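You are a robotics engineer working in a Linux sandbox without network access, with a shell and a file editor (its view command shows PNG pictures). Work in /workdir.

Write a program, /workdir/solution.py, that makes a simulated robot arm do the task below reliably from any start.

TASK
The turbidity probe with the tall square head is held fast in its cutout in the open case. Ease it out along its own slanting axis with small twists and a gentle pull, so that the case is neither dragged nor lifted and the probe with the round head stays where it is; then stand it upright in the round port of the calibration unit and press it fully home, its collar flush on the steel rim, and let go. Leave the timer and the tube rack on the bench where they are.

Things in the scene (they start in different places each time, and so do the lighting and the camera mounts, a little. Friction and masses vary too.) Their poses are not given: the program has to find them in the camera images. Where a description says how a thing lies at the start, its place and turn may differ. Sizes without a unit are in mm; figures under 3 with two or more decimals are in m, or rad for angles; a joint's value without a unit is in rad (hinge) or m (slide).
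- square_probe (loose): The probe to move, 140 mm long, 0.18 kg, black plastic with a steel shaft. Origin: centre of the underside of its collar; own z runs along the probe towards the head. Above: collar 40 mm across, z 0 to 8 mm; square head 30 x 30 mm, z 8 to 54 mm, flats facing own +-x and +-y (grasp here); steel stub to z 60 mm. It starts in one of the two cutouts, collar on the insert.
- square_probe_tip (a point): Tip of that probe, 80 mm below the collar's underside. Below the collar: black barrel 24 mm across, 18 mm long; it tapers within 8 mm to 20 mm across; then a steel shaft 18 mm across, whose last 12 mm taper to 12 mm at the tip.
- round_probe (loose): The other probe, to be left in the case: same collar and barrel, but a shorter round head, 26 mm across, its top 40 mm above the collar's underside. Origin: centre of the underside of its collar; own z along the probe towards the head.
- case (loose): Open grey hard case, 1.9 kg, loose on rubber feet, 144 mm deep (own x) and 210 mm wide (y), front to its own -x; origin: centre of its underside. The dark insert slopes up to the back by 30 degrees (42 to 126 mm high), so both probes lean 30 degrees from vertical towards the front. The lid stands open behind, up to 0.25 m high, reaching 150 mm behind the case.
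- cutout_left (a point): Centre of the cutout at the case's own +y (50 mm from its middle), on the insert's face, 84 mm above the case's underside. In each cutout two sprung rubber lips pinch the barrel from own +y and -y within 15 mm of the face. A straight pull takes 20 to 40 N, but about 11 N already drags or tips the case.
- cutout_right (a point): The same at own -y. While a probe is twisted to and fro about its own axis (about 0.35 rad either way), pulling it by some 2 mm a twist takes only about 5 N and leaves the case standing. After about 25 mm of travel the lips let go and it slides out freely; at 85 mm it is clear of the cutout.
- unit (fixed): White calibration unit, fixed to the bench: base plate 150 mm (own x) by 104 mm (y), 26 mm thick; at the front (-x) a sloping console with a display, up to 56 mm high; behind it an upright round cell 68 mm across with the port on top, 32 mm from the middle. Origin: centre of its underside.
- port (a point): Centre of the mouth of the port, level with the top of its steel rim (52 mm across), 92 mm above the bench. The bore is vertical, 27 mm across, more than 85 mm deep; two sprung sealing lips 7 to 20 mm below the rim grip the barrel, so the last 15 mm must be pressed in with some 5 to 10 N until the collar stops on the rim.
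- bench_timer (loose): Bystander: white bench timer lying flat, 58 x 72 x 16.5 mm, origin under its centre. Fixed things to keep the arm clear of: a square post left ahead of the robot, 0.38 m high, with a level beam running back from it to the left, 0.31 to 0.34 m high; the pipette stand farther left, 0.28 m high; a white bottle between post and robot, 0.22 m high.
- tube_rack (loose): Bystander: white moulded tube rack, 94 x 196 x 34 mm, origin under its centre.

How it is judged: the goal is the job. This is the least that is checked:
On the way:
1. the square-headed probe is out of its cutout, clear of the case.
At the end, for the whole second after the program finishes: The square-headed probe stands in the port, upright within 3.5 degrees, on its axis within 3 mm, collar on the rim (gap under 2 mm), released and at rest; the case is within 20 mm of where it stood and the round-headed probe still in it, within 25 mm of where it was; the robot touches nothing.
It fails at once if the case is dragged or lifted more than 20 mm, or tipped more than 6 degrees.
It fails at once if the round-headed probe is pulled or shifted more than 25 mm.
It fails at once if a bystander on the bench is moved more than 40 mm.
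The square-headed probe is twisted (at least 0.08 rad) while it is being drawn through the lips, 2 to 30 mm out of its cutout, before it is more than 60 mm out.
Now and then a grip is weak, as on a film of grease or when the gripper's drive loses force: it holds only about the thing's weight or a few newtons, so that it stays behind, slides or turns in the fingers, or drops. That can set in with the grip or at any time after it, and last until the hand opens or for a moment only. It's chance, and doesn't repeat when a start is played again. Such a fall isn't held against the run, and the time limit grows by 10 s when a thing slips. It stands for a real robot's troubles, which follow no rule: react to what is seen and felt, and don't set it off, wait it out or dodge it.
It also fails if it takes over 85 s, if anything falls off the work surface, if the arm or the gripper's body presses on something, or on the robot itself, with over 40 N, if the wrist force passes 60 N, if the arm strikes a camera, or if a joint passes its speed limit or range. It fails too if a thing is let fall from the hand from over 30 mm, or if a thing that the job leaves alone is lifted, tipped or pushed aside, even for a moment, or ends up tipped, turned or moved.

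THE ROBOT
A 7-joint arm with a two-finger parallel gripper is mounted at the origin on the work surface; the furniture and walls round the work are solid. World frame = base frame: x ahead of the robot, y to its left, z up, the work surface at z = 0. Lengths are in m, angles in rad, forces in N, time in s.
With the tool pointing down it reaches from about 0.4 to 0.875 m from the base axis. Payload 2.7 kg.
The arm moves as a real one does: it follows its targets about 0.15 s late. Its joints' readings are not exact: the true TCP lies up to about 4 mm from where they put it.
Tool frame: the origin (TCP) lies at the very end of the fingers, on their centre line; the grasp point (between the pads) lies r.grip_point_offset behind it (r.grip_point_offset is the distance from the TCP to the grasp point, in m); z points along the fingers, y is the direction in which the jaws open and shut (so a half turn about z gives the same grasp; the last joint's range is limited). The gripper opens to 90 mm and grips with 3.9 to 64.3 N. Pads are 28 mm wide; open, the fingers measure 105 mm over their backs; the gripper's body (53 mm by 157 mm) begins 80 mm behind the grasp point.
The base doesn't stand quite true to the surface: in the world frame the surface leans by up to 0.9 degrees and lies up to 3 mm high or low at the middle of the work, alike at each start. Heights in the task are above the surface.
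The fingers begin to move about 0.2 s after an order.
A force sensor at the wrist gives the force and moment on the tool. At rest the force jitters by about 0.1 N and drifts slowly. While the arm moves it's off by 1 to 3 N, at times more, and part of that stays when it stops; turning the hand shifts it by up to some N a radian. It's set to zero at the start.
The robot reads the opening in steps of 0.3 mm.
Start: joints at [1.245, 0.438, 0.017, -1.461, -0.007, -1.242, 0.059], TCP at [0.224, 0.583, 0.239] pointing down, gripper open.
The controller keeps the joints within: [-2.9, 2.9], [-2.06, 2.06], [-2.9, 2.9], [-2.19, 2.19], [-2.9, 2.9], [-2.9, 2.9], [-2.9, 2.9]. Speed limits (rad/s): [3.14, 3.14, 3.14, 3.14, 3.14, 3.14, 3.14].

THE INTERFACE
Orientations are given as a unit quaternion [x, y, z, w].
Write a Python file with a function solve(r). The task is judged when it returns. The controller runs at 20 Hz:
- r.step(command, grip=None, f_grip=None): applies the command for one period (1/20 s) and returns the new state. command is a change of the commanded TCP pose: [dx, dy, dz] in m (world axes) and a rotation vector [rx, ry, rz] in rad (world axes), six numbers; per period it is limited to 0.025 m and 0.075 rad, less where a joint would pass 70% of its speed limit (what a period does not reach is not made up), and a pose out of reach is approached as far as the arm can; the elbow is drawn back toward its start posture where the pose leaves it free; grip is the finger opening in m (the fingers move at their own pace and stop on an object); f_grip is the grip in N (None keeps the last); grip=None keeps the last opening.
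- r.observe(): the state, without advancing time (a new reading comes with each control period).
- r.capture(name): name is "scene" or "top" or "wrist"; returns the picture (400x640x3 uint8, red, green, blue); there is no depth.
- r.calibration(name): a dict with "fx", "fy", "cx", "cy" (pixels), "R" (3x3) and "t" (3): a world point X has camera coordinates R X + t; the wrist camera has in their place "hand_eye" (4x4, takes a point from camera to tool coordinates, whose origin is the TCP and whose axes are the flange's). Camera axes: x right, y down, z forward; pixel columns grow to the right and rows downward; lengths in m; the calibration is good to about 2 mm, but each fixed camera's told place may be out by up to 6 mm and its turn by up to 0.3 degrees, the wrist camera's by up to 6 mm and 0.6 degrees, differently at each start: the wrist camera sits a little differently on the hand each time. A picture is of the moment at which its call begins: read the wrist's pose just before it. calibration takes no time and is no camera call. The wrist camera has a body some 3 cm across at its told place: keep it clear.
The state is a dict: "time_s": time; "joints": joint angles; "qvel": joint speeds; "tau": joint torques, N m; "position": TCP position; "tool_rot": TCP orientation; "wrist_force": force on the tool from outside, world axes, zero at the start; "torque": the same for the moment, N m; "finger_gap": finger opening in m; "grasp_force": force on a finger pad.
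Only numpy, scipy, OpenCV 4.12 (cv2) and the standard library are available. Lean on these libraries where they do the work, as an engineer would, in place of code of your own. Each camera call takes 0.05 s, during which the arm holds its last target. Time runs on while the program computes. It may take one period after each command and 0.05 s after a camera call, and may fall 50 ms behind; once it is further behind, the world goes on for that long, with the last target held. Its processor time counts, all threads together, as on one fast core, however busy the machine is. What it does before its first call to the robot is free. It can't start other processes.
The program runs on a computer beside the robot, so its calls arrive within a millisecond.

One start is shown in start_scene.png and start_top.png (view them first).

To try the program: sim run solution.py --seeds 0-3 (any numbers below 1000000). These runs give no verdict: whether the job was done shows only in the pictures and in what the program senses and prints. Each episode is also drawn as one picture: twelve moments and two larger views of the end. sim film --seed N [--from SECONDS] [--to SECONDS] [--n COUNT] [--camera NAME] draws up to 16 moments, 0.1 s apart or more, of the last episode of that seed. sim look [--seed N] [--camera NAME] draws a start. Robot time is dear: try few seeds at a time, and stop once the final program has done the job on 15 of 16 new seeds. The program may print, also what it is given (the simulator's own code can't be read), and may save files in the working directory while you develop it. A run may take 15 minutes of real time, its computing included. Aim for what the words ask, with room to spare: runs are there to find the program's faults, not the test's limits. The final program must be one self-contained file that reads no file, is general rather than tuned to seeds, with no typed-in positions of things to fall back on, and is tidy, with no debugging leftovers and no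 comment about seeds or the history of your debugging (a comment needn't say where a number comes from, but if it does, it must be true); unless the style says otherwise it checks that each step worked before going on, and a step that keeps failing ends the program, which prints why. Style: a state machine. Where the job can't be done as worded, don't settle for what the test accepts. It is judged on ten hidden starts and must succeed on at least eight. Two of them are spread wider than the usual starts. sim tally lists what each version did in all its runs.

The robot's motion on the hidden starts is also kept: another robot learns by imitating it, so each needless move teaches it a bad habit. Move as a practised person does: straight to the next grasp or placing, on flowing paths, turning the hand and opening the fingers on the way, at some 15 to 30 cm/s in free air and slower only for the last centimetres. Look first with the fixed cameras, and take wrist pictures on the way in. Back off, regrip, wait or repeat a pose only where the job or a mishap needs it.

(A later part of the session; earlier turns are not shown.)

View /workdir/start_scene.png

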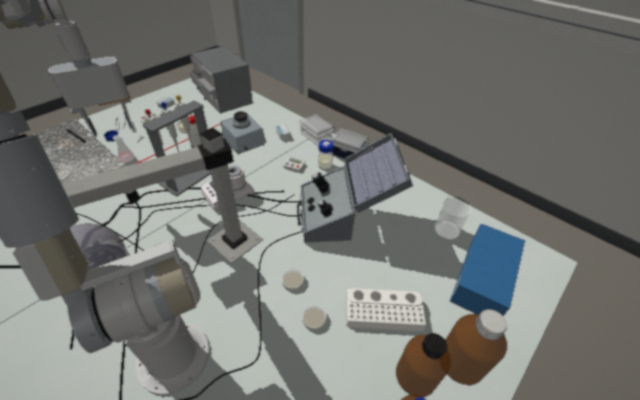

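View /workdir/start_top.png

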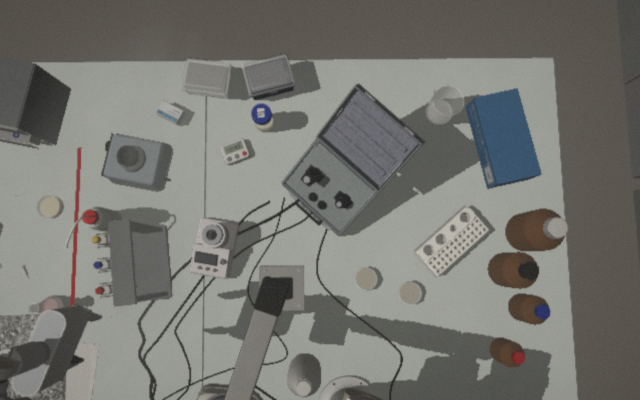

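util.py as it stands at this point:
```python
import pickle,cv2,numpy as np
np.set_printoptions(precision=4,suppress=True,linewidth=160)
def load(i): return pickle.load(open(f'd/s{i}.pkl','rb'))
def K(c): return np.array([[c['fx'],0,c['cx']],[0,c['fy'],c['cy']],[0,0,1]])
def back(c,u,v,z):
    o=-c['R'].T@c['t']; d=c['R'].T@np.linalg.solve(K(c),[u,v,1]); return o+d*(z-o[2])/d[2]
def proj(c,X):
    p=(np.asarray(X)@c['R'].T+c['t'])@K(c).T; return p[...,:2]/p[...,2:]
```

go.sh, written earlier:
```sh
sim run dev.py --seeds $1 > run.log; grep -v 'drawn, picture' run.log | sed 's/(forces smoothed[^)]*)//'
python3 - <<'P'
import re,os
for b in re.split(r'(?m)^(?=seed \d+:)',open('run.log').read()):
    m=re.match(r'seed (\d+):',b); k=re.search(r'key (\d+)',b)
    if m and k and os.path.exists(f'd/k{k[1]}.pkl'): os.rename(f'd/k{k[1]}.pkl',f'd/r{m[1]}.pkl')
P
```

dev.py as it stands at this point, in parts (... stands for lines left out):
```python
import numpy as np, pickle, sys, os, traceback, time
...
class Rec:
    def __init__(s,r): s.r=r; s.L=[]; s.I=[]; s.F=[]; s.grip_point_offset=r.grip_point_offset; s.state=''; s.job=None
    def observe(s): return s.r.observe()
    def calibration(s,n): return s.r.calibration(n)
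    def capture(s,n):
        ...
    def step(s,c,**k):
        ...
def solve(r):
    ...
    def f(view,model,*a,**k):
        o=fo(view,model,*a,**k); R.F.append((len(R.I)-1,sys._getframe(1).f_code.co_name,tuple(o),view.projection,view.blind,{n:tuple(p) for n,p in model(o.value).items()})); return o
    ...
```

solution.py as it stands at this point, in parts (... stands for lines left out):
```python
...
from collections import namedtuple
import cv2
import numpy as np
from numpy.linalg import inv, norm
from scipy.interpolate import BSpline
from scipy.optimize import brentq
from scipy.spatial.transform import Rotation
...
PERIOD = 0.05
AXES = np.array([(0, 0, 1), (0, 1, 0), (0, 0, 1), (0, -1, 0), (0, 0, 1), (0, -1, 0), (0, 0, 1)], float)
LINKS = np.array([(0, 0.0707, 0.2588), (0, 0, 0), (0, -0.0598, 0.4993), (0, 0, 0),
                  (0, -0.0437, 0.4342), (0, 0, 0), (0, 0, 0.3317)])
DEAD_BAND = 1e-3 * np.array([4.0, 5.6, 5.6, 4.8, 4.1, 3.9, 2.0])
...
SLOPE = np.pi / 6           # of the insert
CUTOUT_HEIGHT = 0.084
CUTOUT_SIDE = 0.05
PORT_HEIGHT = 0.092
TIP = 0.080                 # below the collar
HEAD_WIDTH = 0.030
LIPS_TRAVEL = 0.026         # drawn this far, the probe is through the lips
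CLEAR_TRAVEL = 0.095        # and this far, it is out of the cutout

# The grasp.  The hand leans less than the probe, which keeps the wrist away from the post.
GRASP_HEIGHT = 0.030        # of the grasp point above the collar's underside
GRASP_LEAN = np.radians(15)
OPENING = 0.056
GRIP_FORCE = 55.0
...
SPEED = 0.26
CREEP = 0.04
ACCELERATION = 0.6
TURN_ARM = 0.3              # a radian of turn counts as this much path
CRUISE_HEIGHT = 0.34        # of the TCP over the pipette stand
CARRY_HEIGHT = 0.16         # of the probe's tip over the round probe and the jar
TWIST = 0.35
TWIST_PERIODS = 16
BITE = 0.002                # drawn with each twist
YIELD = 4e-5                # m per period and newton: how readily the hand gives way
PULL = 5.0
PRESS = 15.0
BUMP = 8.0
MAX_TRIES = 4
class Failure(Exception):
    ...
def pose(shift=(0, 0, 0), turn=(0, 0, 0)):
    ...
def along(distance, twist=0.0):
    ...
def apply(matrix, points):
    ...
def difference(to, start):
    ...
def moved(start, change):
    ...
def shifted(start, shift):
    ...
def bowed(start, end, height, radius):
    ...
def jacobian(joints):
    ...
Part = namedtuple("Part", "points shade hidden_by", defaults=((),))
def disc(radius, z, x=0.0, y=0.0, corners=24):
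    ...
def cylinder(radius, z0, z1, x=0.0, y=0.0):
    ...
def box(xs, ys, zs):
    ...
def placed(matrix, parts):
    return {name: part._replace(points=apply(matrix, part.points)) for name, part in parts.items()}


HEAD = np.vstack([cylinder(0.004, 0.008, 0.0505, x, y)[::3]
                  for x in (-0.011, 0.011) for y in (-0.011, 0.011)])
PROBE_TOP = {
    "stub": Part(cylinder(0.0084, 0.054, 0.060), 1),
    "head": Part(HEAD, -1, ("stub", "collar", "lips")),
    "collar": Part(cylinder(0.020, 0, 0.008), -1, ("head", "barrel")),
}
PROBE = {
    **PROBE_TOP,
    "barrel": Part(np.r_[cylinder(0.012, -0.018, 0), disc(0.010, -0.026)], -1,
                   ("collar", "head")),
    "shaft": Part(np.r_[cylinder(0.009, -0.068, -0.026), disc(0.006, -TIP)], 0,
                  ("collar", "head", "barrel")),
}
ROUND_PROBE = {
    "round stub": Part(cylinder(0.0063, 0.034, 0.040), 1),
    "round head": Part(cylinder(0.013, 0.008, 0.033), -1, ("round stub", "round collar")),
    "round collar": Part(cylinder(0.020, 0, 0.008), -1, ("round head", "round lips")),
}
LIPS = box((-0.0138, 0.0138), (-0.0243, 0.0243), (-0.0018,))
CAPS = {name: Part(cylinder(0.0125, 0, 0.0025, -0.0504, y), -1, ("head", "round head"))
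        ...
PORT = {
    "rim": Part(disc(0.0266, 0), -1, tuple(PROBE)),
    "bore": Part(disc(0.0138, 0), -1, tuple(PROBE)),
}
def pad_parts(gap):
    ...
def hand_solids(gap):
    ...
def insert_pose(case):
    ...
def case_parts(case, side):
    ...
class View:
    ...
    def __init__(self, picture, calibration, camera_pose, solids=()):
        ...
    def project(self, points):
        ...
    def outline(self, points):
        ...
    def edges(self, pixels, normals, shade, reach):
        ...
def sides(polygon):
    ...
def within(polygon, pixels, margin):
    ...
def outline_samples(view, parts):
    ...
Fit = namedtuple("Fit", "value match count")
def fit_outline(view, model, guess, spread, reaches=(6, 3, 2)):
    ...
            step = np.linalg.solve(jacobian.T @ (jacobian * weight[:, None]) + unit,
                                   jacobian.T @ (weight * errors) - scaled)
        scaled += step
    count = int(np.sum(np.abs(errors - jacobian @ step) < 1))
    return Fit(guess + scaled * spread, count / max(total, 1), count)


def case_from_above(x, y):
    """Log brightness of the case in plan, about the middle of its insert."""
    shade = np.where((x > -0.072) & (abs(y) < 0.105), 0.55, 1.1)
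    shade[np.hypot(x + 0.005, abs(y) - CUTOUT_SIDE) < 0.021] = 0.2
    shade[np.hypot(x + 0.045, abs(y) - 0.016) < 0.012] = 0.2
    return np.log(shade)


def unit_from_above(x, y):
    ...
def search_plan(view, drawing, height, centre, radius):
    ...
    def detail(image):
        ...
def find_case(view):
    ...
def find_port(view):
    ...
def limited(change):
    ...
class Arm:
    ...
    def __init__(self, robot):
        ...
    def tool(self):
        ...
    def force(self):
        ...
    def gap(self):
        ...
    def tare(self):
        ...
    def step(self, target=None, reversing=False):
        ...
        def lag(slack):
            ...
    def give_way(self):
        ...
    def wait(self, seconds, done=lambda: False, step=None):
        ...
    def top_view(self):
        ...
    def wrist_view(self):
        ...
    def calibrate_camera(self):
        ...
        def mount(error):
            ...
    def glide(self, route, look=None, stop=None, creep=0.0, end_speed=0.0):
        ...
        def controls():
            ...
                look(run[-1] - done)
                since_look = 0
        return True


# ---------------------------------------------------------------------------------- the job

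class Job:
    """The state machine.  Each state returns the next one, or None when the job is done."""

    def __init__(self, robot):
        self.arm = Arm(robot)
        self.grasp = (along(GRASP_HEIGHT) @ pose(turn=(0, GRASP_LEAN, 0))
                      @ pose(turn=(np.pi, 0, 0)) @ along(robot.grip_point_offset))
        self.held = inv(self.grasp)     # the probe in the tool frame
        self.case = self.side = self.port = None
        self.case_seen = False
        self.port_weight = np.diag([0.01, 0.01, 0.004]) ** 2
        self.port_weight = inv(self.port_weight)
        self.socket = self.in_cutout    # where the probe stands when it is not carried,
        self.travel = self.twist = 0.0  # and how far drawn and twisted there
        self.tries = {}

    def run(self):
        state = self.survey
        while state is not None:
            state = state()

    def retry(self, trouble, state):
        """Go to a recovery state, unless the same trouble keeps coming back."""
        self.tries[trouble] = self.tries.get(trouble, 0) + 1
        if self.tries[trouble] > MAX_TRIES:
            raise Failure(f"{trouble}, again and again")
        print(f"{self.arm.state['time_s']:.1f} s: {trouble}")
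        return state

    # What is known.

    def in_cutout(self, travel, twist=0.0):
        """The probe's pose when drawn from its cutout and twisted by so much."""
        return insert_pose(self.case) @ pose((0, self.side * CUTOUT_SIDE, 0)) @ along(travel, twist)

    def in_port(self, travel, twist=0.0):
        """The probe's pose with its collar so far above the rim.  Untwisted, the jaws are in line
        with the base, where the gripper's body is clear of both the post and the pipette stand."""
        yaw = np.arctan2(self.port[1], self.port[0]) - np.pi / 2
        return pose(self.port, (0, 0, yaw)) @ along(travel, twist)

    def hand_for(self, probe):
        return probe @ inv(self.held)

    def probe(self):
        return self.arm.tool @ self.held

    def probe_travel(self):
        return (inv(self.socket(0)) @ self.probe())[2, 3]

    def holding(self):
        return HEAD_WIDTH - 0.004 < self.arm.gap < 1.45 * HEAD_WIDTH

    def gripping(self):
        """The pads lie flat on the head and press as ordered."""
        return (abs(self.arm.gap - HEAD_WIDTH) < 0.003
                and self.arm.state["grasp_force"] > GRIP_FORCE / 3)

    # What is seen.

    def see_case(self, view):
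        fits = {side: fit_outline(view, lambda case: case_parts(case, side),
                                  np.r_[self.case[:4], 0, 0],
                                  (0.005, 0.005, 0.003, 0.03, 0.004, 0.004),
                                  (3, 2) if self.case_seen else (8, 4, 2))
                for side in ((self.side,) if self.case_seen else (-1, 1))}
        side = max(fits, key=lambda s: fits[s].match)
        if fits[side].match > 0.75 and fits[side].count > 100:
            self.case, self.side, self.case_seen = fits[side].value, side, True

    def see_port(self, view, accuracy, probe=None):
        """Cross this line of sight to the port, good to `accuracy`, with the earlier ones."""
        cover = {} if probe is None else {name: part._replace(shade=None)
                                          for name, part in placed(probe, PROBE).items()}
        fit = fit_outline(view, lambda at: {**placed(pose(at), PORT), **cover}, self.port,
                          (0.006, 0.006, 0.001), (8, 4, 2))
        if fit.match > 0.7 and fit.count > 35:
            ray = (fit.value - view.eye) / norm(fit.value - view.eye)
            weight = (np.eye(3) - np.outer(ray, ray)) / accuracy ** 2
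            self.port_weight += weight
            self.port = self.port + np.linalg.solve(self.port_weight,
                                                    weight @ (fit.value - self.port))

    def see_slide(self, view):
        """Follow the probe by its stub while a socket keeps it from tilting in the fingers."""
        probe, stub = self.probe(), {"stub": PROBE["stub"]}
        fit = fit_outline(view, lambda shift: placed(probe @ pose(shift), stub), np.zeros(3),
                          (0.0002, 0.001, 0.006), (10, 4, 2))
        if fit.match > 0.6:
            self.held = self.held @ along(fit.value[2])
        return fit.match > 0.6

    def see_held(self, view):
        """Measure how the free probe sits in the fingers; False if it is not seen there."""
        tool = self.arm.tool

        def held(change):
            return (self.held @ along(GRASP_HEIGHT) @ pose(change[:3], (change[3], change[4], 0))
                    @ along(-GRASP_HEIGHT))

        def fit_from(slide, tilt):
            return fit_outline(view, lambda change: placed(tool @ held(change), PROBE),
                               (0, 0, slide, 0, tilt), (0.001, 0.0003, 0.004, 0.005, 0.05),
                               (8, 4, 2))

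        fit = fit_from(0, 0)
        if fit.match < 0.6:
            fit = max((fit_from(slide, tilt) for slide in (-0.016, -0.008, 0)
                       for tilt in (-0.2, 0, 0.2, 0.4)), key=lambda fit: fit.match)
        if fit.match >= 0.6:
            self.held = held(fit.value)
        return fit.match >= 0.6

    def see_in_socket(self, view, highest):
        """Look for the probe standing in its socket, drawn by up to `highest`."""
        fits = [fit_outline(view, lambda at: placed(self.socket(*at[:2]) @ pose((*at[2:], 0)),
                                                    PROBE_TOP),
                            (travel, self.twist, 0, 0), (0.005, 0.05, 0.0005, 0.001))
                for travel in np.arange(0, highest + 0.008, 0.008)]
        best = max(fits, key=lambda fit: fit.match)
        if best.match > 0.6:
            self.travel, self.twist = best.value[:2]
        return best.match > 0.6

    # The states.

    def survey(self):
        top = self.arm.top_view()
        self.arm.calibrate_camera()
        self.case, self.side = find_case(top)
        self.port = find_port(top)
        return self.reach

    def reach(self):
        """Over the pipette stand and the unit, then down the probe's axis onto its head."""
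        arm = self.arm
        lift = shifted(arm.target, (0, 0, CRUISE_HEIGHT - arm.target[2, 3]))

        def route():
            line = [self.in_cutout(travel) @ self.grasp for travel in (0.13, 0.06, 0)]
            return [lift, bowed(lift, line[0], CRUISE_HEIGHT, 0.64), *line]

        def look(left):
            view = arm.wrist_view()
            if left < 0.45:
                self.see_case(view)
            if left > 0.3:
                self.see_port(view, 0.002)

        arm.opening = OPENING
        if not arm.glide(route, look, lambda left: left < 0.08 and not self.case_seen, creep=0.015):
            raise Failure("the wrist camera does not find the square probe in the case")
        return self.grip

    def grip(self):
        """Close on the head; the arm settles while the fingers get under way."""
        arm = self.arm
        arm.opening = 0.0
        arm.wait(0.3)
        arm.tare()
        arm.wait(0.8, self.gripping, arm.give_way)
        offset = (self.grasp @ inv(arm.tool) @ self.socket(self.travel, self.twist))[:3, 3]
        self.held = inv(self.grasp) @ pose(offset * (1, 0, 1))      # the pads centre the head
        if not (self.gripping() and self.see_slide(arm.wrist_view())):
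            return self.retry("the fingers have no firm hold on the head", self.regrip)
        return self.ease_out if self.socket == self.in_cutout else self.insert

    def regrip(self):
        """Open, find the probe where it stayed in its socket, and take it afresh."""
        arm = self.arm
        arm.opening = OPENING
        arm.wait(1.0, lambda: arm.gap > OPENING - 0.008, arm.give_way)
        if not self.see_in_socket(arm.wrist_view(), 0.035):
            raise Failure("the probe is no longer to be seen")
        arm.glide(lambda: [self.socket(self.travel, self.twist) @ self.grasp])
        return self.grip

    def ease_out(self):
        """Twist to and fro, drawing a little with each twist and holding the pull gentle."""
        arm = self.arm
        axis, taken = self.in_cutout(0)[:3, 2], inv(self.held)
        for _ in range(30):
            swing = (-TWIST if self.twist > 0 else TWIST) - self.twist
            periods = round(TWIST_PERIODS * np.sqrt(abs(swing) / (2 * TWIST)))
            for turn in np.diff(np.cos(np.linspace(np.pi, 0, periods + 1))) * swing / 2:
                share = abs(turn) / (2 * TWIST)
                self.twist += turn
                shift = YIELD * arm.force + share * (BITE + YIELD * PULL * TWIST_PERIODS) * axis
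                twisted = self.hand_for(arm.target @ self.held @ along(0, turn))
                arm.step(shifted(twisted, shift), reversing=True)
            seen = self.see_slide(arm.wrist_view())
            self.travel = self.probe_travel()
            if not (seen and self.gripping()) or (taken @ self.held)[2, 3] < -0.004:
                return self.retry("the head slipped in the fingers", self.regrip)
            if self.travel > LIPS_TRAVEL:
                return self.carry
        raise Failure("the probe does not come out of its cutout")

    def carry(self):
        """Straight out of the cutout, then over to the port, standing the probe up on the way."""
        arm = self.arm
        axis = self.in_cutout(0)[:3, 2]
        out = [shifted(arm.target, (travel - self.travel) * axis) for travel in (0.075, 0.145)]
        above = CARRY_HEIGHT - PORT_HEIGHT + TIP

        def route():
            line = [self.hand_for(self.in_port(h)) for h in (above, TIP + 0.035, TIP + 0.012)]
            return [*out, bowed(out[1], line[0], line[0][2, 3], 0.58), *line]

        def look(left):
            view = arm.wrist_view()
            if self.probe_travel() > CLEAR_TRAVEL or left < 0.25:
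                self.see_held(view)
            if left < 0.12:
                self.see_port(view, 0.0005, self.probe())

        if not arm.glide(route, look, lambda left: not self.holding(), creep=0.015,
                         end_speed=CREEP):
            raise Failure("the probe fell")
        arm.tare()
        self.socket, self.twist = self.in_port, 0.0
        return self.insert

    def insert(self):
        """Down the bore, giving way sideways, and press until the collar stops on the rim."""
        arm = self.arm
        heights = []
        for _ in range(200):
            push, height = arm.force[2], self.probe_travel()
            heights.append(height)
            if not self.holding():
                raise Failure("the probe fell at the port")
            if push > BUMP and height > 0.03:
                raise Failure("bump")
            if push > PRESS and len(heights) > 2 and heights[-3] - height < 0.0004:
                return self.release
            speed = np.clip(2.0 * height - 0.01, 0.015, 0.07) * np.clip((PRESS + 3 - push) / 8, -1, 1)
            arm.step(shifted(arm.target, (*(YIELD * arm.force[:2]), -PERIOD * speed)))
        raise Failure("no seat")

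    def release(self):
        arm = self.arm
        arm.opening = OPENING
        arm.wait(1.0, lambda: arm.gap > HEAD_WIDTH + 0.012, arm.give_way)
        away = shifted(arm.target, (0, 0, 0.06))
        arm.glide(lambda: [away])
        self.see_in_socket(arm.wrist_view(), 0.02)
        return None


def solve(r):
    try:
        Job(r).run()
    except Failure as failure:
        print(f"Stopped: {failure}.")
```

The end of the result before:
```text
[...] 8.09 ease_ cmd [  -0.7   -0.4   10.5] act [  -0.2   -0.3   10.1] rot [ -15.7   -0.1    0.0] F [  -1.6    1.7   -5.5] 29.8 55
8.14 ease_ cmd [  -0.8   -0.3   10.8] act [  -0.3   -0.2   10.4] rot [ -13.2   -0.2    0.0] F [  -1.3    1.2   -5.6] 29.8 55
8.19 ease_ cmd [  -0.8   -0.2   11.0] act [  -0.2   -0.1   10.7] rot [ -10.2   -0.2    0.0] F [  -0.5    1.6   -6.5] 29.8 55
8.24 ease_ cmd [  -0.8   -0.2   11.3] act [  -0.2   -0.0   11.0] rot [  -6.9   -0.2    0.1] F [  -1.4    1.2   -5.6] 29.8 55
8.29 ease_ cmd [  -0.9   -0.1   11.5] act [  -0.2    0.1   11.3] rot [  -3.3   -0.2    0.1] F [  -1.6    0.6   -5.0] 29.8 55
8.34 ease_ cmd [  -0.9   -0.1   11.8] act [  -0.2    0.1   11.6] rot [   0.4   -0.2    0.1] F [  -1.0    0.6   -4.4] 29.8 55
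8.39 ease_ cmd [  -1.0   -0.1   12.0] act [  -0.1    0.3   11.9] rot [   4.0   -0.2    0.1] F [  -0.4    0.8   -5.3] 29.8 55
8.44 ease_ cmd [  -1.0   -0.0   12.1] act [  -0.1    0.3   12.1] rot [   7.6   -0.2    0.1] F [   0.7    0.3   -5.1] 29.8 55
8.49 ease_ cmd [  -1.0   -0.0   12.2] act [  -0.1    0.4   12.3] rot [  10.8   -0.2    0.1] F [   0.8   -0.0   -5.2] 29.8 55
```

```bash
cd /workdir; python3 show.py 3 l 9.3 12 1; python3 show.py 3 f | tail -16; python3 show.py 3 i 21 22 23 24
```

View /workdir/a.png

```text
9.33 ease_ cmd [  -1.9    0.0   13.5] act [  -0.3   -0.1   12.3] rot [  -7.8   -0.1   -0.0] F [  -0.9   -0.3   -6.3] 29.8 55
9.38 ease_ cmd [  -2.0    0.0   13.5] act [  -0.1    0.1   12.6] rot [ -11.0   -0.2   -0.0] F [  -0.5    0.0   -8.0] 29.8 55
9.43 ease_ cmd [  -2.0    0.0   13.3] act [  -0.2    0.3   13.0] rot [ -13.8   -0.2   -0.0] F [   0.3   -0.5   -7.2] 29.8 55
9.48 ease_ cmd [  -2.0    0.0   13.1] act [  -0.4    0.5   13.4] rot [ -16.0   -0.2    0.0] F [   1.5   -1.0   -6.1] 29.8 55
9.58 ease_ cmd [  -1.9   -0.0   13.0] act [  -0.6    0.4   13.6] rot [ -18.8   -0.1   -0.0] F [   0.1   -0.2   -3.4] 29.8 55
9.63 ease_ cmd [  -1.9   -0.0   13.0] act [  -0.6    0.2   13.6] rot [ -19.3   -0.1   -0.0] F [  -1.1    0.7   -1.7] 29.8 55
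9.68 ease_ cmd [  -2.0   -0.0   13.1] act [  -0.6    0.2   13.6] rot [ -19.4   -0.1   -0.0] F [  -1.2    1.1   -2.4] 29.8 55
9.73 ease_ cmd [  -2.0    0.0   13.4] act [  -0.7    0.1   13.6] rot [ -18.9   -0.1    0.0] F [   0.3    0.8   -0.2] 29.8 55
9.78 ease_ cmd [  -2.0    0.1   13.8] act [  -0.6   -0.3   13.7] rot [ -17.8   -0.1    0.0] F [  -2.5    3.7   -4.2] 29.8 55
9.83 ease_ cmd [  -2.1    0.2   14.0] act [  -0.7   -0.2   13.8] rot [ -15.8   -0.1   -0.0] F [  -0.6    0.9   -6.9] 29.8 55
9.88 ease_ cmd [  -2.1    0.2   14.2] act [  -0.9   -0.0   14.1] rot [ -13.3   -0.2   -0.0] F [   0.5    1.0   -6.5] 29.8 55
9.93 ease_ cmd [  -2.1    0.3   14.5] act [  -1.2    0.1   14.3] rot [ -10.3   -0.2   -0.0] F [   0.0   -0.3   -5.7] 29.8 55
9.98 ease_ cmd [  -2.1    0.3   14.8] act [  -1.5    0.2   14.6] rot [  -6.9   -0.1   -0.0] F [  -0.5   -0.3   -3.7] 29.8 55
10.03 ease_ cmd [  -2.1    0.3   15.1] act [  -1.7    0.3   15.0] rot [  -3.3   -0.1   -0.0] F [  -1.1   -0.3   -2.6] 29.8 55
10.08 ease_ cmd [  -2.2    0.3   15.5] act [  -1.7    0.2   15.3] rot [   0.4   -0.1   -0.0] F [  -0.4    0.1   -1.2] 29.8 55
10.13 ease_ cmd [  -2.2    0.3   15.8] act [  -1.8    0.2   15.7] rot [   4.1   -0.1   -0.0] F [  -0.1   -1.6   -0.3] 29.8 55
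10.18 ease_ cmd [  -2.2    0.2   16.1] act [  -1.8    0.0   16.0] rot [   7.6   -0.1   -0.0] F [  -0.0   -1.6   -0.8] 29.8 55
10.23 ease_ cmd [  -2.2    0.1   16.3] act [  -1.8   -0.1   16.3] rot [  10.8   -0.1   -0.1] F [   1.1   -2.4   -1.0] 29.8 55
10.28 ease_ cmd [  -2.1    0.0   16.4] act [  -1.8   -0.2   16.6] rot [  13.6   -0.1   -0.1] F [   0.9   -2.1   -0.6] 29.8 55
10.33 ease_ cmd [  -2.1   -0.1   16.5] act [  -1.8   -0.2   16.8] rot [  15.9   -0.1   -0.1] F [   0.1   -2.2   -0.6] 29.8 55
10.43 ease_ cmd [  -2.1   -0.1   16.4] act [  -1.8   -0.2   17.0] rot [  18.8   -0.1   -0.1] F [  -0.1   -2.7   -0.5] 29.8 55
10.48 ease_ cmd [  -2.1   -0.3   16.5] act [  -1.8   -0.2   17.0] rot [  19.3   -0.1   -0.1] F [   0.9   -4.2   -0.1] 29.8 55
10.53 ease_ cmd [  -2.1   -0.4   16.8] act [  -1.7   -0.2   16.9] rot [  19.3   -0.1   -0.1] F [  -1.3   -1.3    4.7] 29.8 55
10.58 ease_ cmd [  -2.1   -0.5   17.3] act [  -1.6   -0.3   16.9] rot [  18.7   -0.1   -0.1] F [  -3.9    0.7   -0.1] 29.8 55
10.63 ease_ cmd [  -2.3   -0.4   17.7] act [  -1.8   -0.2   17.1] rot [  17.5   -0.0   -0.1] F [  -0.6   -3.1   -2.2] 29.8 55
10.68 ease_ cmd [  -2.3   -0.6   18.0] act [  -2.1   -0.1   17.3] rot [  15.7   -0.0   -0.1] F [   0.2   -3.3   -3.4] 29.8 55
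10.73 ease_ cmd [  -2.3   -0.7   18.4] act [  -2.2   -0.1   17.6] rot [  13.2   -0.0   -0.1] F [   0.3   -1.6   -2.9] 29.8 55
10.78 ease_ cmd [  -2.3   -0.8   18.8] act [  -2.3   -0.1   17.9] rot [  10.2   -0.0   -0.0] F [  -1.1   -1.8   -2.1] 29.8 55
10.83 ease_ cmd [  -2.3   -0.8   19.2] act [  -2.2   -0.0   18.3] rot [   6.8   -0.0   -0.0] F [  -1.7   -0.8   -1.2] 29.8 55
10.88 ease_ cmd [  -2.4   -0.9   19.6] act [  -2.0    0.0   18.6] rot [   3.2   -0.1    0.0] F [  -1.9    0.4   -2.2] 29.8 55
10.93 ease_ cmd [  -2.5   -0.9   20.0] act [  -1.4   -0.0   18.8] rot [  -0.6   -0.1    0.0] F [  -0.8    1.1   -2.2] 29.8 55
10.98 ease_ cmd [  -2.5   -0.8   20.3] act [  -0.8    0.0   19.1] rot [  -4.3   -0.1    0.1] F [  -0.2    0.9   -3.0] 29.8 55
11.03 ease_ cmd [  -2.5   -0.8   20.5] act [  -0.9    0.1   19.7] rot [  -7.8   -0.2    0.1] F [  -0.8   -0.0   -2.3] 29.8 55
11.08 ease_ cmd [  -2.5   -0.8   20.7] act [  -1.5    0.3   20.4] rot [ -11.0   -0.1    0.0] F [  -1.7    0.4   -2.7] 29.8 55
11.13 ease_ cmd [  -2.6   -0.8   20.7] act [  -2.0    0.4   20.9] rot [ -13.7   -0.1    0.0] F [  -1.3    0.1   -2.6] 29.8 55
11.18 ease_ cmd [  -2.7   -0.8   20.6] act [  -2.3    0.5   21.2] rot [ -16.0   -0.1    0.1] F [  -1.5    0.8   -2.2] 29.8 55
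11.28 regri cmd [  -2.7   -0.7   20.6] act [  -2.5    0.5   21.5] rot [ -18.8   -0.1    0.1] F [  -1.5   -0.2   -2.6] 29.8 55
11.33 regri cmd [  -2.8   -0.7   20.4] act [  -2.4    0.3   21.6] rot [ -19.5   -0.1    0.1] F [  -1.3    0.1   -2.3] 29.8 55
11.38 regri cmd [  -2.8   -0.7   20.4] act [  -2.3    0.1   21.7] rot [ -19.9   -0.1    0.1] F [  -1.2    0.6   -2.1] 29.8 55
11.43 regri cmd [  -2.9   -0.7   20.3] act [  -2.3   -0.0   21.8] rot [ -20.1   -0.1    0.1] F [  -1.4    0.7   -2.3] 29.8 55
11.48 regri cmd [  -2.9   -0.7   20.2] act [  -2.0   -0.1   21.8] rot [ -20.2   -0.1    0.1] F [  -0.7   -0.1   -0.6] 32.5 0
11.53 regri cmd [  -3.0   -0.7   20.2] act [  -1.8   -0.2   21.9] rot [ -20.2   -0.2    0.1] F [  -0.5    0.0   -0.5] 37.2 0
11.58 regri cmd [  -3.0   -0.7   20.1] act [  -1.9   -0.3   21.9] rot [ -20.3   -0.2    0.1] F [  -0.5   -0.1   -0.4] 42.8 0
11.63 regri cmd [  -3.0   -0.7   20.1] act [  -1.9   -0.3   21.9] rot [ -20.3   -0.2    0.1] F [  -0.3   -0.0   -0.5] 48.7 0
14 4.03 see_case [ 566.4673   34.3166   82.2758 -685.0154    1.6943    2.2762] 0.81 220
15 4.63 see_slide [ 0.0155 -0.1672 -0.489 ] 0.85 33
16 5.23 see_slide [ 0.0149 -0.1894 -0.0716] 0.82 32
17 6.08 see_slide [ 0.0153 -0.0714 -0.0257] 0.82 32
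18 6.93 see_slide [ 0.0084 -0.1326 -0.2107] 0.67 26
19 7.78 see_slide [ 0.0112 -0.2431  0.2398] 0.79 31
20 8.63 see_slide [ 0.0066  0.1158 -0.325 ] 0.62 24
21 9.48 see_slide [0.0118 0.1235 0.0948] 0.85 33
22 10.33 see_slide [ 0.0053 -0.0217 -0.0855] 0.62 24
23 11.18 see_slide [ 0.0057 -0.1887  0.1004] 0.59 23
24 11.63 see_in_socket [  -2.3094 -359.351     0.0423   -1.0155] 0.28 32
24 11.63 see_in_socket [   7.7869 -343.1386   -0.0072   -0.0491] 0.28 32
24 11.63 see_in_socket [  14.9256 -344.4612    0.0105    0.4964] 0.21 25
24 11.63 see_in_socket [  22.8551 -364.2183    0.0593   -0.2427] 0.25 30
24 11.63 see_in_socket [  33.629  -363.4382    0.0104   -0.3442] 0.21 24
24 11.63 see_in_socket [  38.3382 -350.3539    0.0417   -0.7753] 0.22 22
```

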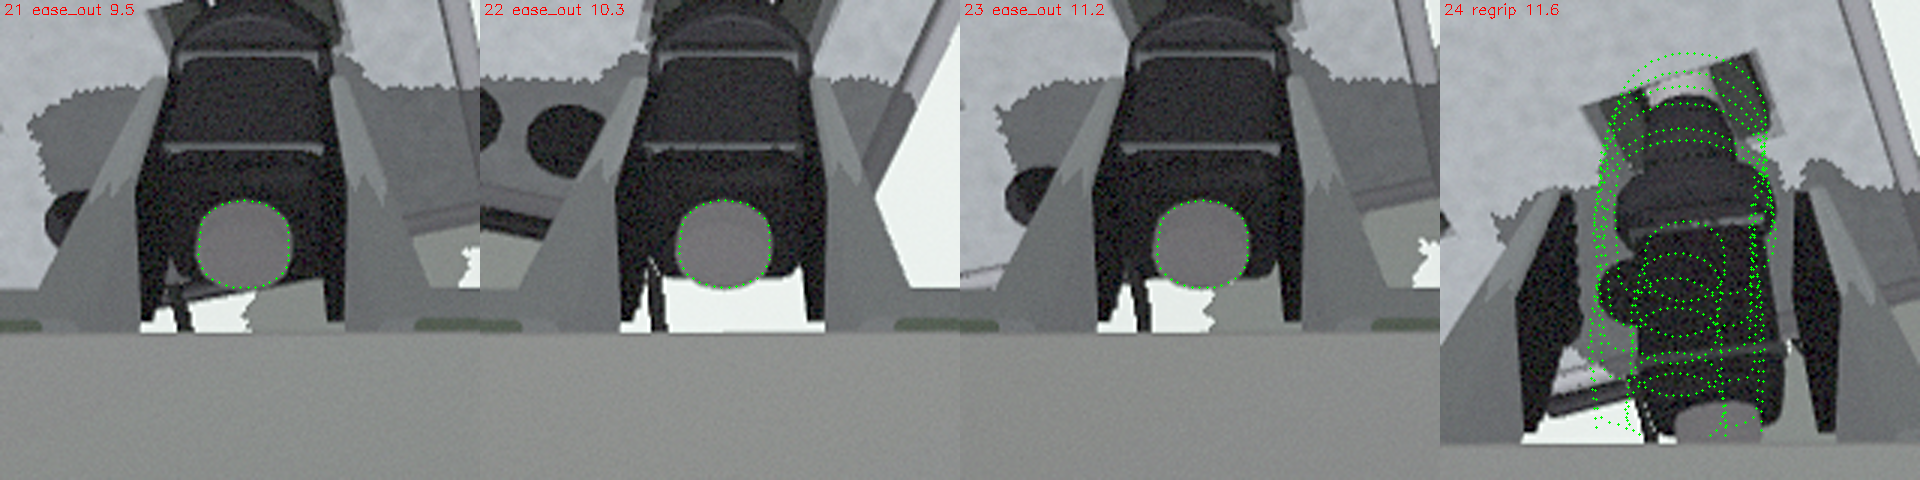

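```bash
cd /workdir; cat > t6.py <<'E'
from util import *
import solution as S
from solution import *
np.set_printoptions(precision=2)
def view(D,i):
    n,st,im,state=D['I'][i]; tool=pose(st['position'],Rotation.from_quat(st['tool_rot']).as_rotvec())
    return View(im,D['cal']['wrist'],tool@D['he'],[apply(tool,s) for s in hand_solids(st['finger_gap'])]),tool
if __name__=='__main__':
 for sd in(2,102,103):
    D=pickle.load(open(f'd/r{sd}.pkl','rb')); held=D['L'][-1][4]
    for i in [i for i,x in enumerate(D['I']) if x[3]=='carry'][3::2]:
        v,tool=view(D,i)
        def m(x):
            P=dict(PROBE); P['stub']=Part(np.r_[disc(x[4],x[5]),disc(x[6],.06)],1)
            P['collar']=P['collar']._replace(points=cylinder(x[7],0,.008))
            return placed(tool@held@pose(x[:3],(0,x[3],0)),P)
        o=fit_outline(v,m,(0,0,0,0,.009,.054,.009,.02),(.001,.001,.001,.02,.001,.002,.001,.001),(4,3,2,2)); print(sd,i,o.value*1000,'%.2f'%o.match)
E
python3 t6.py; python3 - <<'E'
from util import *
D=pickle.load(open('d/r2.pkl','rb'));o=[]
for i in(13,14,-4,-1): o.append(cv2.resize((255*(D['I'][i][2][190:330,260:370,::-1]/255.)**.55).astype('u1'),None,fx=4.5,fy=4.5,interpolation=cv2.INTER_CUBIC))
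cv2.imwrite('a.png',np.hstack(o))
E
```

View /workdir/a.png

```text
2 28 [-0.28  0.06  0.03 -2.91  8.81 53.89  8.52 19.39] 0.88
2 30 [-0.24  0.02  0.02 -2.79  8.84 53.92  8.41 19.43] 0.85
102 31 [-0.13  0.18  0.24 -1.38  8.96 54.19  8.9  19.77] 0.85
102 33 [-0.09  0.08  0.28 -2.49  8.93 54.21  8.83 19.75] 0.86
102 35 [-0.06  0.11  0.29 -6.46  9.03 53.98  8.76 19.77] 0.85
103 29 [ 0.07  0.23  0.03 -4.14  9.07 54.55  8.97 19.68] 0.80
103 31 [-0.06  0.16  0.16 -3.42  9.06 54.29  8.92 19.81] 0.85
103 33 [-0.02  0.11  0.19 -6.85  9.09 54.06  8.89 19.73] 0.83
```

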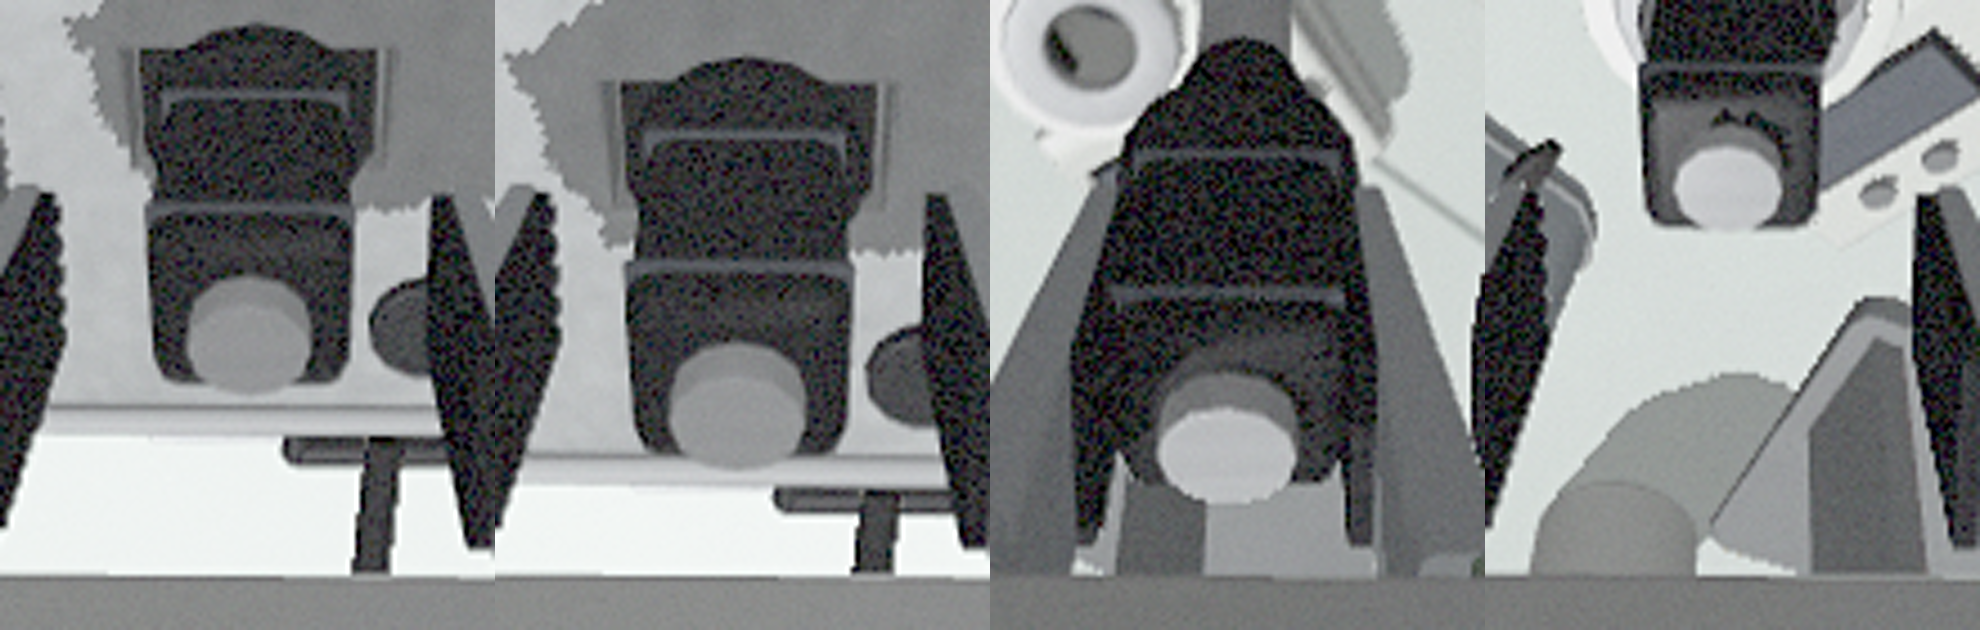

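```bash
cd /workdir; python3 - <<'E'
s=open('solution.py').read()
def rep(a,b):
    global s
    assert s.count(a)==1,a
    s=s.replace(a,b)
rep("cylinder(0.0084, 0.054","cylinder(0.0088, 0.054")
rep('''    "head": Part(HEAD, -1, ("stub", "collar", "lips")),
    "collar": Part(cylinder(0.020, 0, 0.008), -1, ("head", "barrel")),''','''    "head": Part(HEAD, -1, ("stub", "collar", "lips")),
    "collar": Part(cylinder(0.0198, 0, 0.008), -1, ("head", "barrel", "lips")),''')
rep('''("round head", "round lips")''','''("round head", "round lips")''')
rep('''def case_from_above''','''def best_fit(view, model, guesses, spread, reaches=(6, 3, 2)):
    """The best of the fits from several guesses, taking the first that is plainly right."""
    best = None
    for guess in guesses:
        fit = fit_outline(view, model, guess, spread, reaches)
        if best is None or fit.match > best.match:
            best = fit
        if best.match > 0.75:
            break
    return best


def case_from_above''')
a=s.index("class Job");b=s.index("def solve")
s=s[:a]+'''class Job:
    """The state machine.  Each state returns the next one, or None when the job is done."""

    def __init__(self, robot):
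        self.arm = Arm(robot)
        self.grip_point_offset = robot.grip_point_offset
        self.held = inv(self.grasp(GRASP_LEAN))     # the probe in the tool frame
        self.case = self.side = self.port = None
        self.case_seen = False
        self.port_weight = np.diag(np.array([0.01, 0.01, 0.004]) ** -2)
        self.socket = self.in_cutout    # the hole that the probe is in, or was in last
        self.resting = None             # the probe's pose when it is not held
        self.tries = {}

    def run(self):
        state = self.survey
        while state is not None:
            state = state()

    def retry(self, trouble, state):
        """Go to a recovery state, unless the same trouble keeps coming back."""
        self.tries[trouble] = self.tries.get(trouble, 0) + 1
        if self.tries[trouble] > MAX_TRIES:
            raise Failure(f"{trouble}, again and again")
        print(f"{self.arm.state['time_s']:.1f} s: {trouble}")
        return state

    # What is known.

    def grasp(self, lean):
        """The tool in the probe's frame, leaning by so much about the line of the jaws."""
        return (along(GRASP_HEIGHT) @ pose(turn=(0, lean, 0)) @ pose(turn=(np.pi, 0, 0))
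                @ along(self.grip_point_offset))

    def in_cutout(self, travel):
        """The probe's pose when drawn from its cutout by so much."""
        return insert_pose(self.case) @ pose((0, self.side * CUTOUT_SIDE, travel))

    def in_port(self, travel):
        """The probe's pose with its collar so far above the rim, and the jaws in line with the
        base, where the gripper's body is clear of both the post and the pipette stand."""
        yaw = np.arctan2(self.port[1], self.port[0]) - np.pi / 2
        return pose(self.port, (0, 0, yaw)) @ along(travel)

    def hand_for(self, probe):
        return probe @ inv(self.held)

    def probe(self):
        return self.arm.tool @ self.held

    def travel(self, probe):
        return (inv(self.socket(0)) @ probe)[2, 3]

    def twist(self, probe):
        local = inv(self.socket(0)) @ probe
        return np.arctan2(local[1, 0], local[0, 0])

    def straightened(self, probe):
        """The probe's pose, a little nearer to lying along its socket."""
        pivot = self.socket(-PIVOT_DEPTH)
        turn = 0.1 * np.cross(probe[:3, 2], pivot[:3, 2])
        return pose(pivot[:3, 3], turn) @ shifted(probe, -pivot[:3, 3])

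    def holding(self):
        return HEAD_WIDTH - 0.004 < self.arm.gap < 1.45 * HEAD_WIDTH

    def gripping(self):
        """The pads lie flat on the head and press as ordered."""
        return (abs(self.arm.gap - HEAD_WIDTH) < 0.003
                and self.arm.state["grasp_force"] > GRIP_FORCE / 2)

    # What is seen.

    def see_case(self, view):
        fits = {side: fit_outline(view, lambda case: case_parts(case, side),
                                  np.r_[self.case[:4], 0, 0],
                                  (0.005, 0.005, 0.003, 0.03, 0.004, 0.004),
                                  (3, 2) if self.case_seen else (8, 4, 2))
                for side in ((self.side,) if self.case_seen else (-1, 1))}
        side = max(fits, key=lambda s: fits[s].match)
        if fits[side].match > 0.75 and fits[side].count > 100:
            self.case, self.side, self.case_seen = fits[side].value, side, True

    def see_port(self, view, accuracy, probe=None):
        """Cross this line of sight to the port, good to `accuracy`, with the earlier ones."""
        cover = {} if probe is None else {name: part._replace(shade=None)
                                          for name, part in placed(probe, PROBE).items()}
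        fit = fit_outline(view, lambda at: {**placed(pose(at), PORT), **cover}, self.port,
                          (0.006, 0.006, 0.001), (8, 4, 2))
        if fit.match > 0.7 and fit.count > 35:
            ray = (fit.value - view.eye) / norm(fit.value - view.eye)
            weight = (np.eye(3) - np.outer(ray, ray)) / accuracy ** 2
            self.port_weight += weight
            self.port = self.port + np.linalg.solve(self.port_weight,
                                                    weight @ (fit.value - self.port))

    def see_slide(self, view):
        """Follow the probe by its stub while a socket keeps it from tilting in the fingers."""
        probe, stub = self.probe(), {"stub": PROBE["stub"]}
        fit = best_fit(view, lambda shift: placed(probe @ pose(shift), stub),
                       [(0, 0, slide) for slide in (0, -0.004, -0.008, 0.004)],
                       (0.0003, 0.001, 0.003), (4, 2, 2))
        if fit.match > 0.5:
            self.held = self.held @ along(fit.value[2])
        return fit.match > 0.5

    def see_held(self, view):
        """Measure how the free probe has slid or swung in the fingers."""
        tool = self.arm.tool

        def held(change):
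            return (self.held @ along(GRASP_HEIGHT) @ pose(change[:3], (*change[3:], 0))
                    @ along(-GRASP_HEIGHT))

        guesses = [(0, 0, slide, 0, tilt) for slide in (0, -0.008, -0.016)
                   for tilt in (0, 0.2, 0.4, -0.2)]
        fit = best_fit(view, lambda change: placed(tool @ held(change), PROBE), guesses,
                       (0.001, 0.0003, 0.004, 0.005, 0.05), (6, 3, 2))
        if fit.match > 0.6:
            self.held = held(fit.value)

    def see_in_socket(self, view, twist):
        """The pose of the probe that stands loose in its socket, or None if it is not there."""
        pivot = self.socket(-PIVOT_DEPTH)

        def standing(at):
            return pivot @ pose((*at[4:], 0), (*at[2:4], 0)) @ along(PIVOT_DEPTH + at[0], at[1])

        guesses = [(travel, turn, 0, tilt, 0, 0) for turn in (twist, 0, -twist)
                   for travel, tilt in ((0, 0), (0.007, 0), (0.014, 0), (0.021, 0),
                                        (0.014, -0.08), (0.021, -0.16), (0.028, -0.16))]
        fit = best_fit(view, lambda at: placed(standing(at), PROBE_TOP), guesses,
                       (0.004, 0.1, 0.01, 0.02, 0.001, 0.001))
        return standing(fit.value) if fit.match > 0.55 and fit.count > 30 else None

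    # The states.

    def survey(self):
        top = self.arm.top_view()
        self.arm.calibrate_camera()
        self.case, self.side = find_case(top)
        self.port = find_port(top)
        return self.reach

    def reach(self):
        """Over the pipette stand and the unit, then down the probe's axis onto its head."""
        arm = self.arm
        lift = shifted(arm.target, (0, 0, CRUISE_HEIGHT - arm.target[2, 3]))

        def route():
            line = [self.hand_for(self.in_cutout(travel)) for travel in (0.13, 0.06, 0)]
            return [lift, bowed(lift, line[0], CRUISE_HEIGHT, 0.64), *line]

        def look(left):
            view = arm.wrist_view()
            if left < 0.45:
                self.see_case(view)
            if left > 0.3:
                self.see_port(view, 0.002)

        arm.opening = OPENING
        if not arm.glide(route, look, lambda left: left < 0.08 and not self.case_seen, creep=0.015):
            raise Failure("the wrist camera does not find the square probe in the case")
        self.resting = self.in_cutout(0)
        return self.grip

    def grip(self):
        """Close on the head; the arm settles while the fingers get under way."""
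        arm = self.arm
        arm.opening = 0.0
        arm.wait(0.3)
        arm.tare()
        arm.wait(0.8, self.gripping, arm.give_way)
        offset = (inv(self.probe()) @ self.resting)[:3, 3]
        self.held = self.held @ pose(offset * (1, 0, 1))    # sideways, the pads centre the head
        if not (self.gripping() and self.see_slide(arm.wrist_view())):
            return self.retry("the fingers have no firm hold on the head", self.regrip)
        return self.ease_out if self.socket == self.in_cutout else self.insert

    def regrip(self):
        """Open, find the probe where it stayed in its socket, and take it afresh."""
        arm = self.arm
        arm.opening = OPENING
        arm.wait(1.0, lambda: arm.gap > OPENING - 0.002, arm.give_way)
        self.resting = self.see_in_socket(arm.wrist_view(), self.twist(self.probe()))
        if self.resting is None:
            raise Failure("the probe is no longer to be seen")
        # The probe may have sagged; the hand keeps its slant, which is clear of the post.
        hand = self.socket(0) @ along(0, self.twist(self.resting)) @ self.grasp(GRASP_LEAN)
        back = -self.resting[:3, :3].T @ hand[:3, 2]
        self.held = inv(self.grasp(np.arctan2(back[0], back[2])))
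        arm.glide(lambda: [self.hand_for(self.resting)], creep=0.01)
        return self.grip

    def ease_out(self):
        """Twist to and fro, drawing a little with each twist and holding the pull gentle."""
        arm = self.arm
        axis, taken = self.in_cutout(0)[:3, 2], inv(self.held)
        for _ in range(30):
            twist = self.twist(arm.target @ self.held)
            swing = (-TWIST if twist > 0 else TWIST) - twist
            periods = round(TWIST_PERIODS * np.sqrt(abs(swing) / (2 * TWIST)))
            for turn in np.diff(np.cos(np.linspace(np.pi, 0, periods + 1))) * swing / 2:
                draw = (BITE + YIELD * PULL * TWIST_PERIODS) * abs(turn) / (2 * TWIST)
                probe = self.straightened(arm.target @ self.held) @ along(0, turn)
                arm.step(shifted(self.hand_for(probe), YIELD * arm.force + draw * axis),
                         reversing=True)
            seen = self.see_slide(arm.wrist_view())
            if not (seen and self.gripping()) or (taken @ self.held)[2, 3] < -0.004:
                return self.retry("the head slipped in the fingers", self.regrip)
            if self.travel(self.probe()) > LIPS_TRAVEL:
                return self.carry
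        raise Failure("the probe does not come out of its cutout")

    def carry(self):
        """Straight out of the cutout, then over to the port, standing the probe up on the way."""
        arm = self.arm
        axis, drawn = self.in_cutout(0)[:3, 2], self.travel(arm.target @ self.held)
        out = [shifted(arm.target, (travel - drawn) * axis) for travel in (0.075, 0.145)]

        def lead_in():
            above = self.hand_for(self.in_port(CARRY_HEIGHT - PORT_HEIGHT + TIP))
            return [*out, bowed(out[1], above, above[2, 3], 0.58), above]

        return self.bring_to_port(lead_in)

    def realign(self):
        """Lift the tip off the rim and come down again, looking afresh."""
        up = shifted(self.arm.target, (0, 0, 0.05))
        return self.bring_to_port(lambda: [up])

    def bring_to_port(self, lead_in):
        """Go by lead_in() to where the tip is just above the port, watching both."""
        arm = self.arm

        def route():
            return [*lead_in(), *(self.hand_for(self.in_port(TIP + h)) for h in (0.035, 0.012))]

        def look(left):
            view = arm.wrist_view()
            if self.travel(self.probe()) > CLEAR_TRAVEL or left < 0.25:
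                self.see_held(view)
            if left < 0.12:
                self.see_port(view, 0.0005, self.probe())

        if not arm.glide(route, look, lambda left: not self.holding(), creep=0.015,
                         end_speed=CREEP):
            return self.retry("the probe slipped out of the fingers", self.search)
        arm.tare()
        self.socket = self.in_port
        return self.insert

    def search(self):
        self.socket = min((self.in_cutout, self.in_port),
                          key=lambda socket: norm((socket(0.05) - self.probe())[:3, 3]))
        return self.regrip

    def insert(self):
        """Down the bore, giving way sideways, and press until the collar stops on the rim."""
        arm = self.arm
        heights = [np.inf] * 2
        for _ in range(160):
            push, height = arm.force[2], self.travel(self.probe())
            heights.append(height)
            if not self.holding():
                return self.retry("the probe slipped out of the fingers", self.search)
            if push > BUMP and height > 0.03:
                return self.retry("the probe caught on the port's rim", self.realign)
            if push > PRESS and heights[-3] - height < 0.0004:
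                return self.release
            if height < -0.03:
                break
            speed = np.clip(2 * height - 0.01, 0.015, 0.07) * np.clip((PRESS + 3 - push) / 8, -1, 1)
            probe = self.straightened(arm.target @ self.held)
            arm.step(shifted(self.hand_for(probe), (*(YIELD * arm.force[:2]), -PERIOD * speed)))
        return self.retry("the collar did not come to a stop on the rim", self.regrip)

    def release(self):
        """Let go, draw back, and see that the probe is home."""
        arm = self.arm
        twist = self.twist(self.probe())
        arm.opening = OPENING
        arm.wait(1.0, lambda: arm.gap > HEAD_WIDTH + 0.012, arm.give_way)
        away = shifted(arm.target, (0, 0, 0.06))
        arm.glide(lambda: [away])
        probe = self.see_in_socket(arm.wrist_view(), twist)
        if probe is None:
            raise Failure("the probe is not to be seen in the port")
        if self.travel(probe) > 0.005:
            return self.retry("the collar stands off the rim", self.regrip)
        return None


'''+s[b:]
rep("CLEAR_TRAVEL = 0.095 ","PIVOT_DEPTH = 0.02          # a loose probe rocks about a point so far down its hole\nCLEAR_TRAVEL = 0.095 ")
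l=s.split("\n"); i=[k for k,x in enumerate(l) if x.startswith("PIVOT_DEPTH")][0]; l[i],l[i+1]=l[i+1],l[i]; s="\n".join(l)
open('solution.py','w').write(s)
E
sed -i 's/sys._getframe(1).f_code.co_name/sys._getframe(1 if sys._getframe(1).f_code.co_name!="best_fit" else 2).f_code.co_name/' dev.py
python3 - <<'E'
from t6 import *
D=pickle.load(open('d/r3.pkl','rb')); v,tool=view(D,24)
j=Job.__new__(Job); j.case=D['case'];j.side=D['side'];j.socket=j.in_cutout
fo=S.fit_outline
def f(*a): o=fo(*a); print(o.value*1000,o.match,o.count); return o
S.fit_outline=f
print(j.see_in_socket(v,-.35))
E
bash go.sh 3-10; python3 summ.py 3 4 5 6 7 8 9 10
```

```text
[  -0.56 -390.83    4.27    1.61   -0.14   -0.98] 0.2909090909090909 32
[   8.74 -456.71   -1.29    2.26   -0.03   -0.08] 0.2608695652173913 30
[  14.8  -287.35   -1.16    1.37    0.04    0.17] 0.2457627118644068 29
[  22.8  -399.8     2.34    1.      0.16   -0.23] 0.27049180327868855 33
[  13.34 -456.84   -0.36  -82.78    0.21   -0.05] 0.2782608695652174 32
[  21.4  -331.23   -0.81 -159.97   -0.11    0.08] 0.3389830508474576 40
[  28.12 -280.87    3.37 -174.23   -0.32    0.08] 0.47474747474747475 47
[-0.88 12.48  4.27  0.2  -0.13 -0.62] 0.1559633027522936 17
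[ 8.02 53.4   3.28 -3.88 -0.01 -0.49] 0.24324324324324326 27
[16.34 42.95  2.71 -2.98 -0.33 -0.42] 0.23636363636363636 26
[22.6  62.6   1.77 -1.03  0.16 -0.31] 0.25688073394495414 28
[ 13.63  35.93   0.32 -77.19   0.28   0.09] 0.3577981651376147 39
[  20.49  -60.84   -0.22 -153.32    0.04    0.29] 0.3565217391304348 41
[  27.57 -107.77    0.34 -172.35   -0.52    0.22] 0.45 45
[ -1.53 306.11  -1.5   -0.28   0.2    0.32] 0.2358490566037736 25
[  7.11 321.67  -1.52   1.3    0.05   0.36] 0.28846153846153844 30
[ 14.15 295.35  -0.05  -0.56   0.07   0.16] 0.2358490566037736 25
[ 22.21 326.41   2.53  -3.74   0.23   0.1 ] 0.3055555555555556 33
[ 12.7  219.33  -2.02 -85.61   0.04   0.41] 0.3425925925925926 37
[  20.89  236.89   -8.56 -147.23    0.5     1.13] 0.3185840707964602 36
[  29.61  316.23    0.92 -160.04    0.02   -0.17] 0.30927835051546393 30
None
seed 3: ran (20.14 s, 0.14 s of it while the program computed)
  peaks : {'wrist_N': 28.55, 'joint_speed': 0.26}
  printed:
    key 30288 survey@0.0 reach@0.2 grip@4.1 ease_out@4.7 carry@12.9 insert@15.5 release@17.7
seed 4: ran (18.78 s, 0.08 s of it while the program computed)
  peaks : {'wrist_N': 23.5, 'joint_speed': 0.33}
  printed:
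    key 47849 survey@0.0 reach@0.2 grip@4.1 ease_out@4.6 carry@12.0 insert@14.2 release@16.4
seed 5: ran (19.43 s, 0.08 s of it while the program computed)
  peaks : {'wrist_N': 20.57, 'joint_speed': 0.32}
  printed:
    key 40400 survey@0.0 reach@0.2 grip@3.9 ease_out@4.5 carry@12.7 insert@14.8 release@17.0
seed 6: ran (19.11 s, 0.16 s of it while the program computed)
  peaks : {'wrist_N': 20.81, 'joint_speed': 0.28}
  printed:
    key 46591 survey@0.0 reach@0.2 grip@4.1 ease_out@4.7 carry@12.1 insert@14.5 release@16.6
seed 7: ran (19.73 s, 0.08 s of it while the program computed)
  peaks : {'wrist_N': 21.49, 'joint_speed': 0.32}
  printed:
    key 00786 survey@0.0 reach@0.2 grip@4.1 ease_out@4.6 carry@12.9 insert@15.0 release@17.3
seed 8: ran (19.08 s, 0.08 s of it while the program computed)
  peaks : {'wrist_N': 24.64, 'joint_speed': 0.26}
  printed:
    key 06056 survey@0.0 reach@0.2 grip@3.9 ease_out@4.5 carry@11.9 insert@14.3 release@16.7
seed 9: ran (20.12 s, 0.07 s of it while the program computed)
  peaks : {'wrist_N': 22.49, 'joint_speed': 0.23}
  printed:
    key 80413 survey@0.0 reach@0.2 grip@4.2 ease_out@4.7 carry@13.0 insert@15.5 release@17.7
seed 10: ran (18.89 s, 0.14 s of it while the program computed)
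  peaks : {'wrist_N': 21.03, 'joint_speed': 0.3}
  printed:
    key 08581 survey@0.0 reach@0.2 grip@4.1 ease_out@4.7 carry@12.1 insert@14.3 release@16.4
8 run
3 tw 10 lat rms 2.1 max 9.1 pull mean 3.2 max 11.7 case [  0.5   0.6   0.2] | ins lat 4.7 seat [ -0.7   1.1   1.8] pz 87.6 final h 3.1 m 0.87
4 tw 9 lat rms 2.1 max 5.7 pull mean 3.6 max 11.6 case [ -0.5  -0.1   0.2] | ins lat 3.7 seat [  0.2   0.2   1.7] pz 87.5 final h 2.7 m 0.92
5 tw 10 lat rms 1.6 max 4.7 pull mean 3.8 max 11.2 case [ -0.3  -0.3  -0.0] | ins lat 2.2 seat [ -0.0   1.2   1.0] pz 88.0 final h 2.3 m 0.95
6 tw 9 lat rms 1.9 max 5.5 pull mean 3.1 max 10.2 case [  0.5   0.3   0.2] | ins lat 1.9 seat [  0.7   0.0   1.7] pz 87.2 final h 2.4 m 0.94
7 tw 10 lat rms 1.8 max 5.2 pull mean 3.6 max 11.1 case [  0.7   0.2   0.1] | ins lat 1.6 seat [  0.4   1.1  -0.5] pz 89.3 final h 1.6 m 0.94
8 tw 9 lat rms 2.5 max 7.6 pull mean 3.2 max 14.3 case [  0.4   0.6   0.3] | ins lat 2.2 seat [  0.3   1.6  -1.9] pz 90.8 final h -0.2 m 0.97
9 tw 10 lat rms 3.3 max 8.6 pull mean 3.8 max 11.5 case [  0.7   0.2   0.5] | ins lat 3.3 seat [  0.1   1.7   0.5] pz 88.0 final h 2.5 m 0.96
10 tw 9 lat rms 2.0 max 5.3 pull mean 3.1 max 10.5 case [  0.9   0.3   0.4] | ins lat 2.8 seat [  0.6  -0.1   1.6] pz 87.6 final h 2.0 m 0.93
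```

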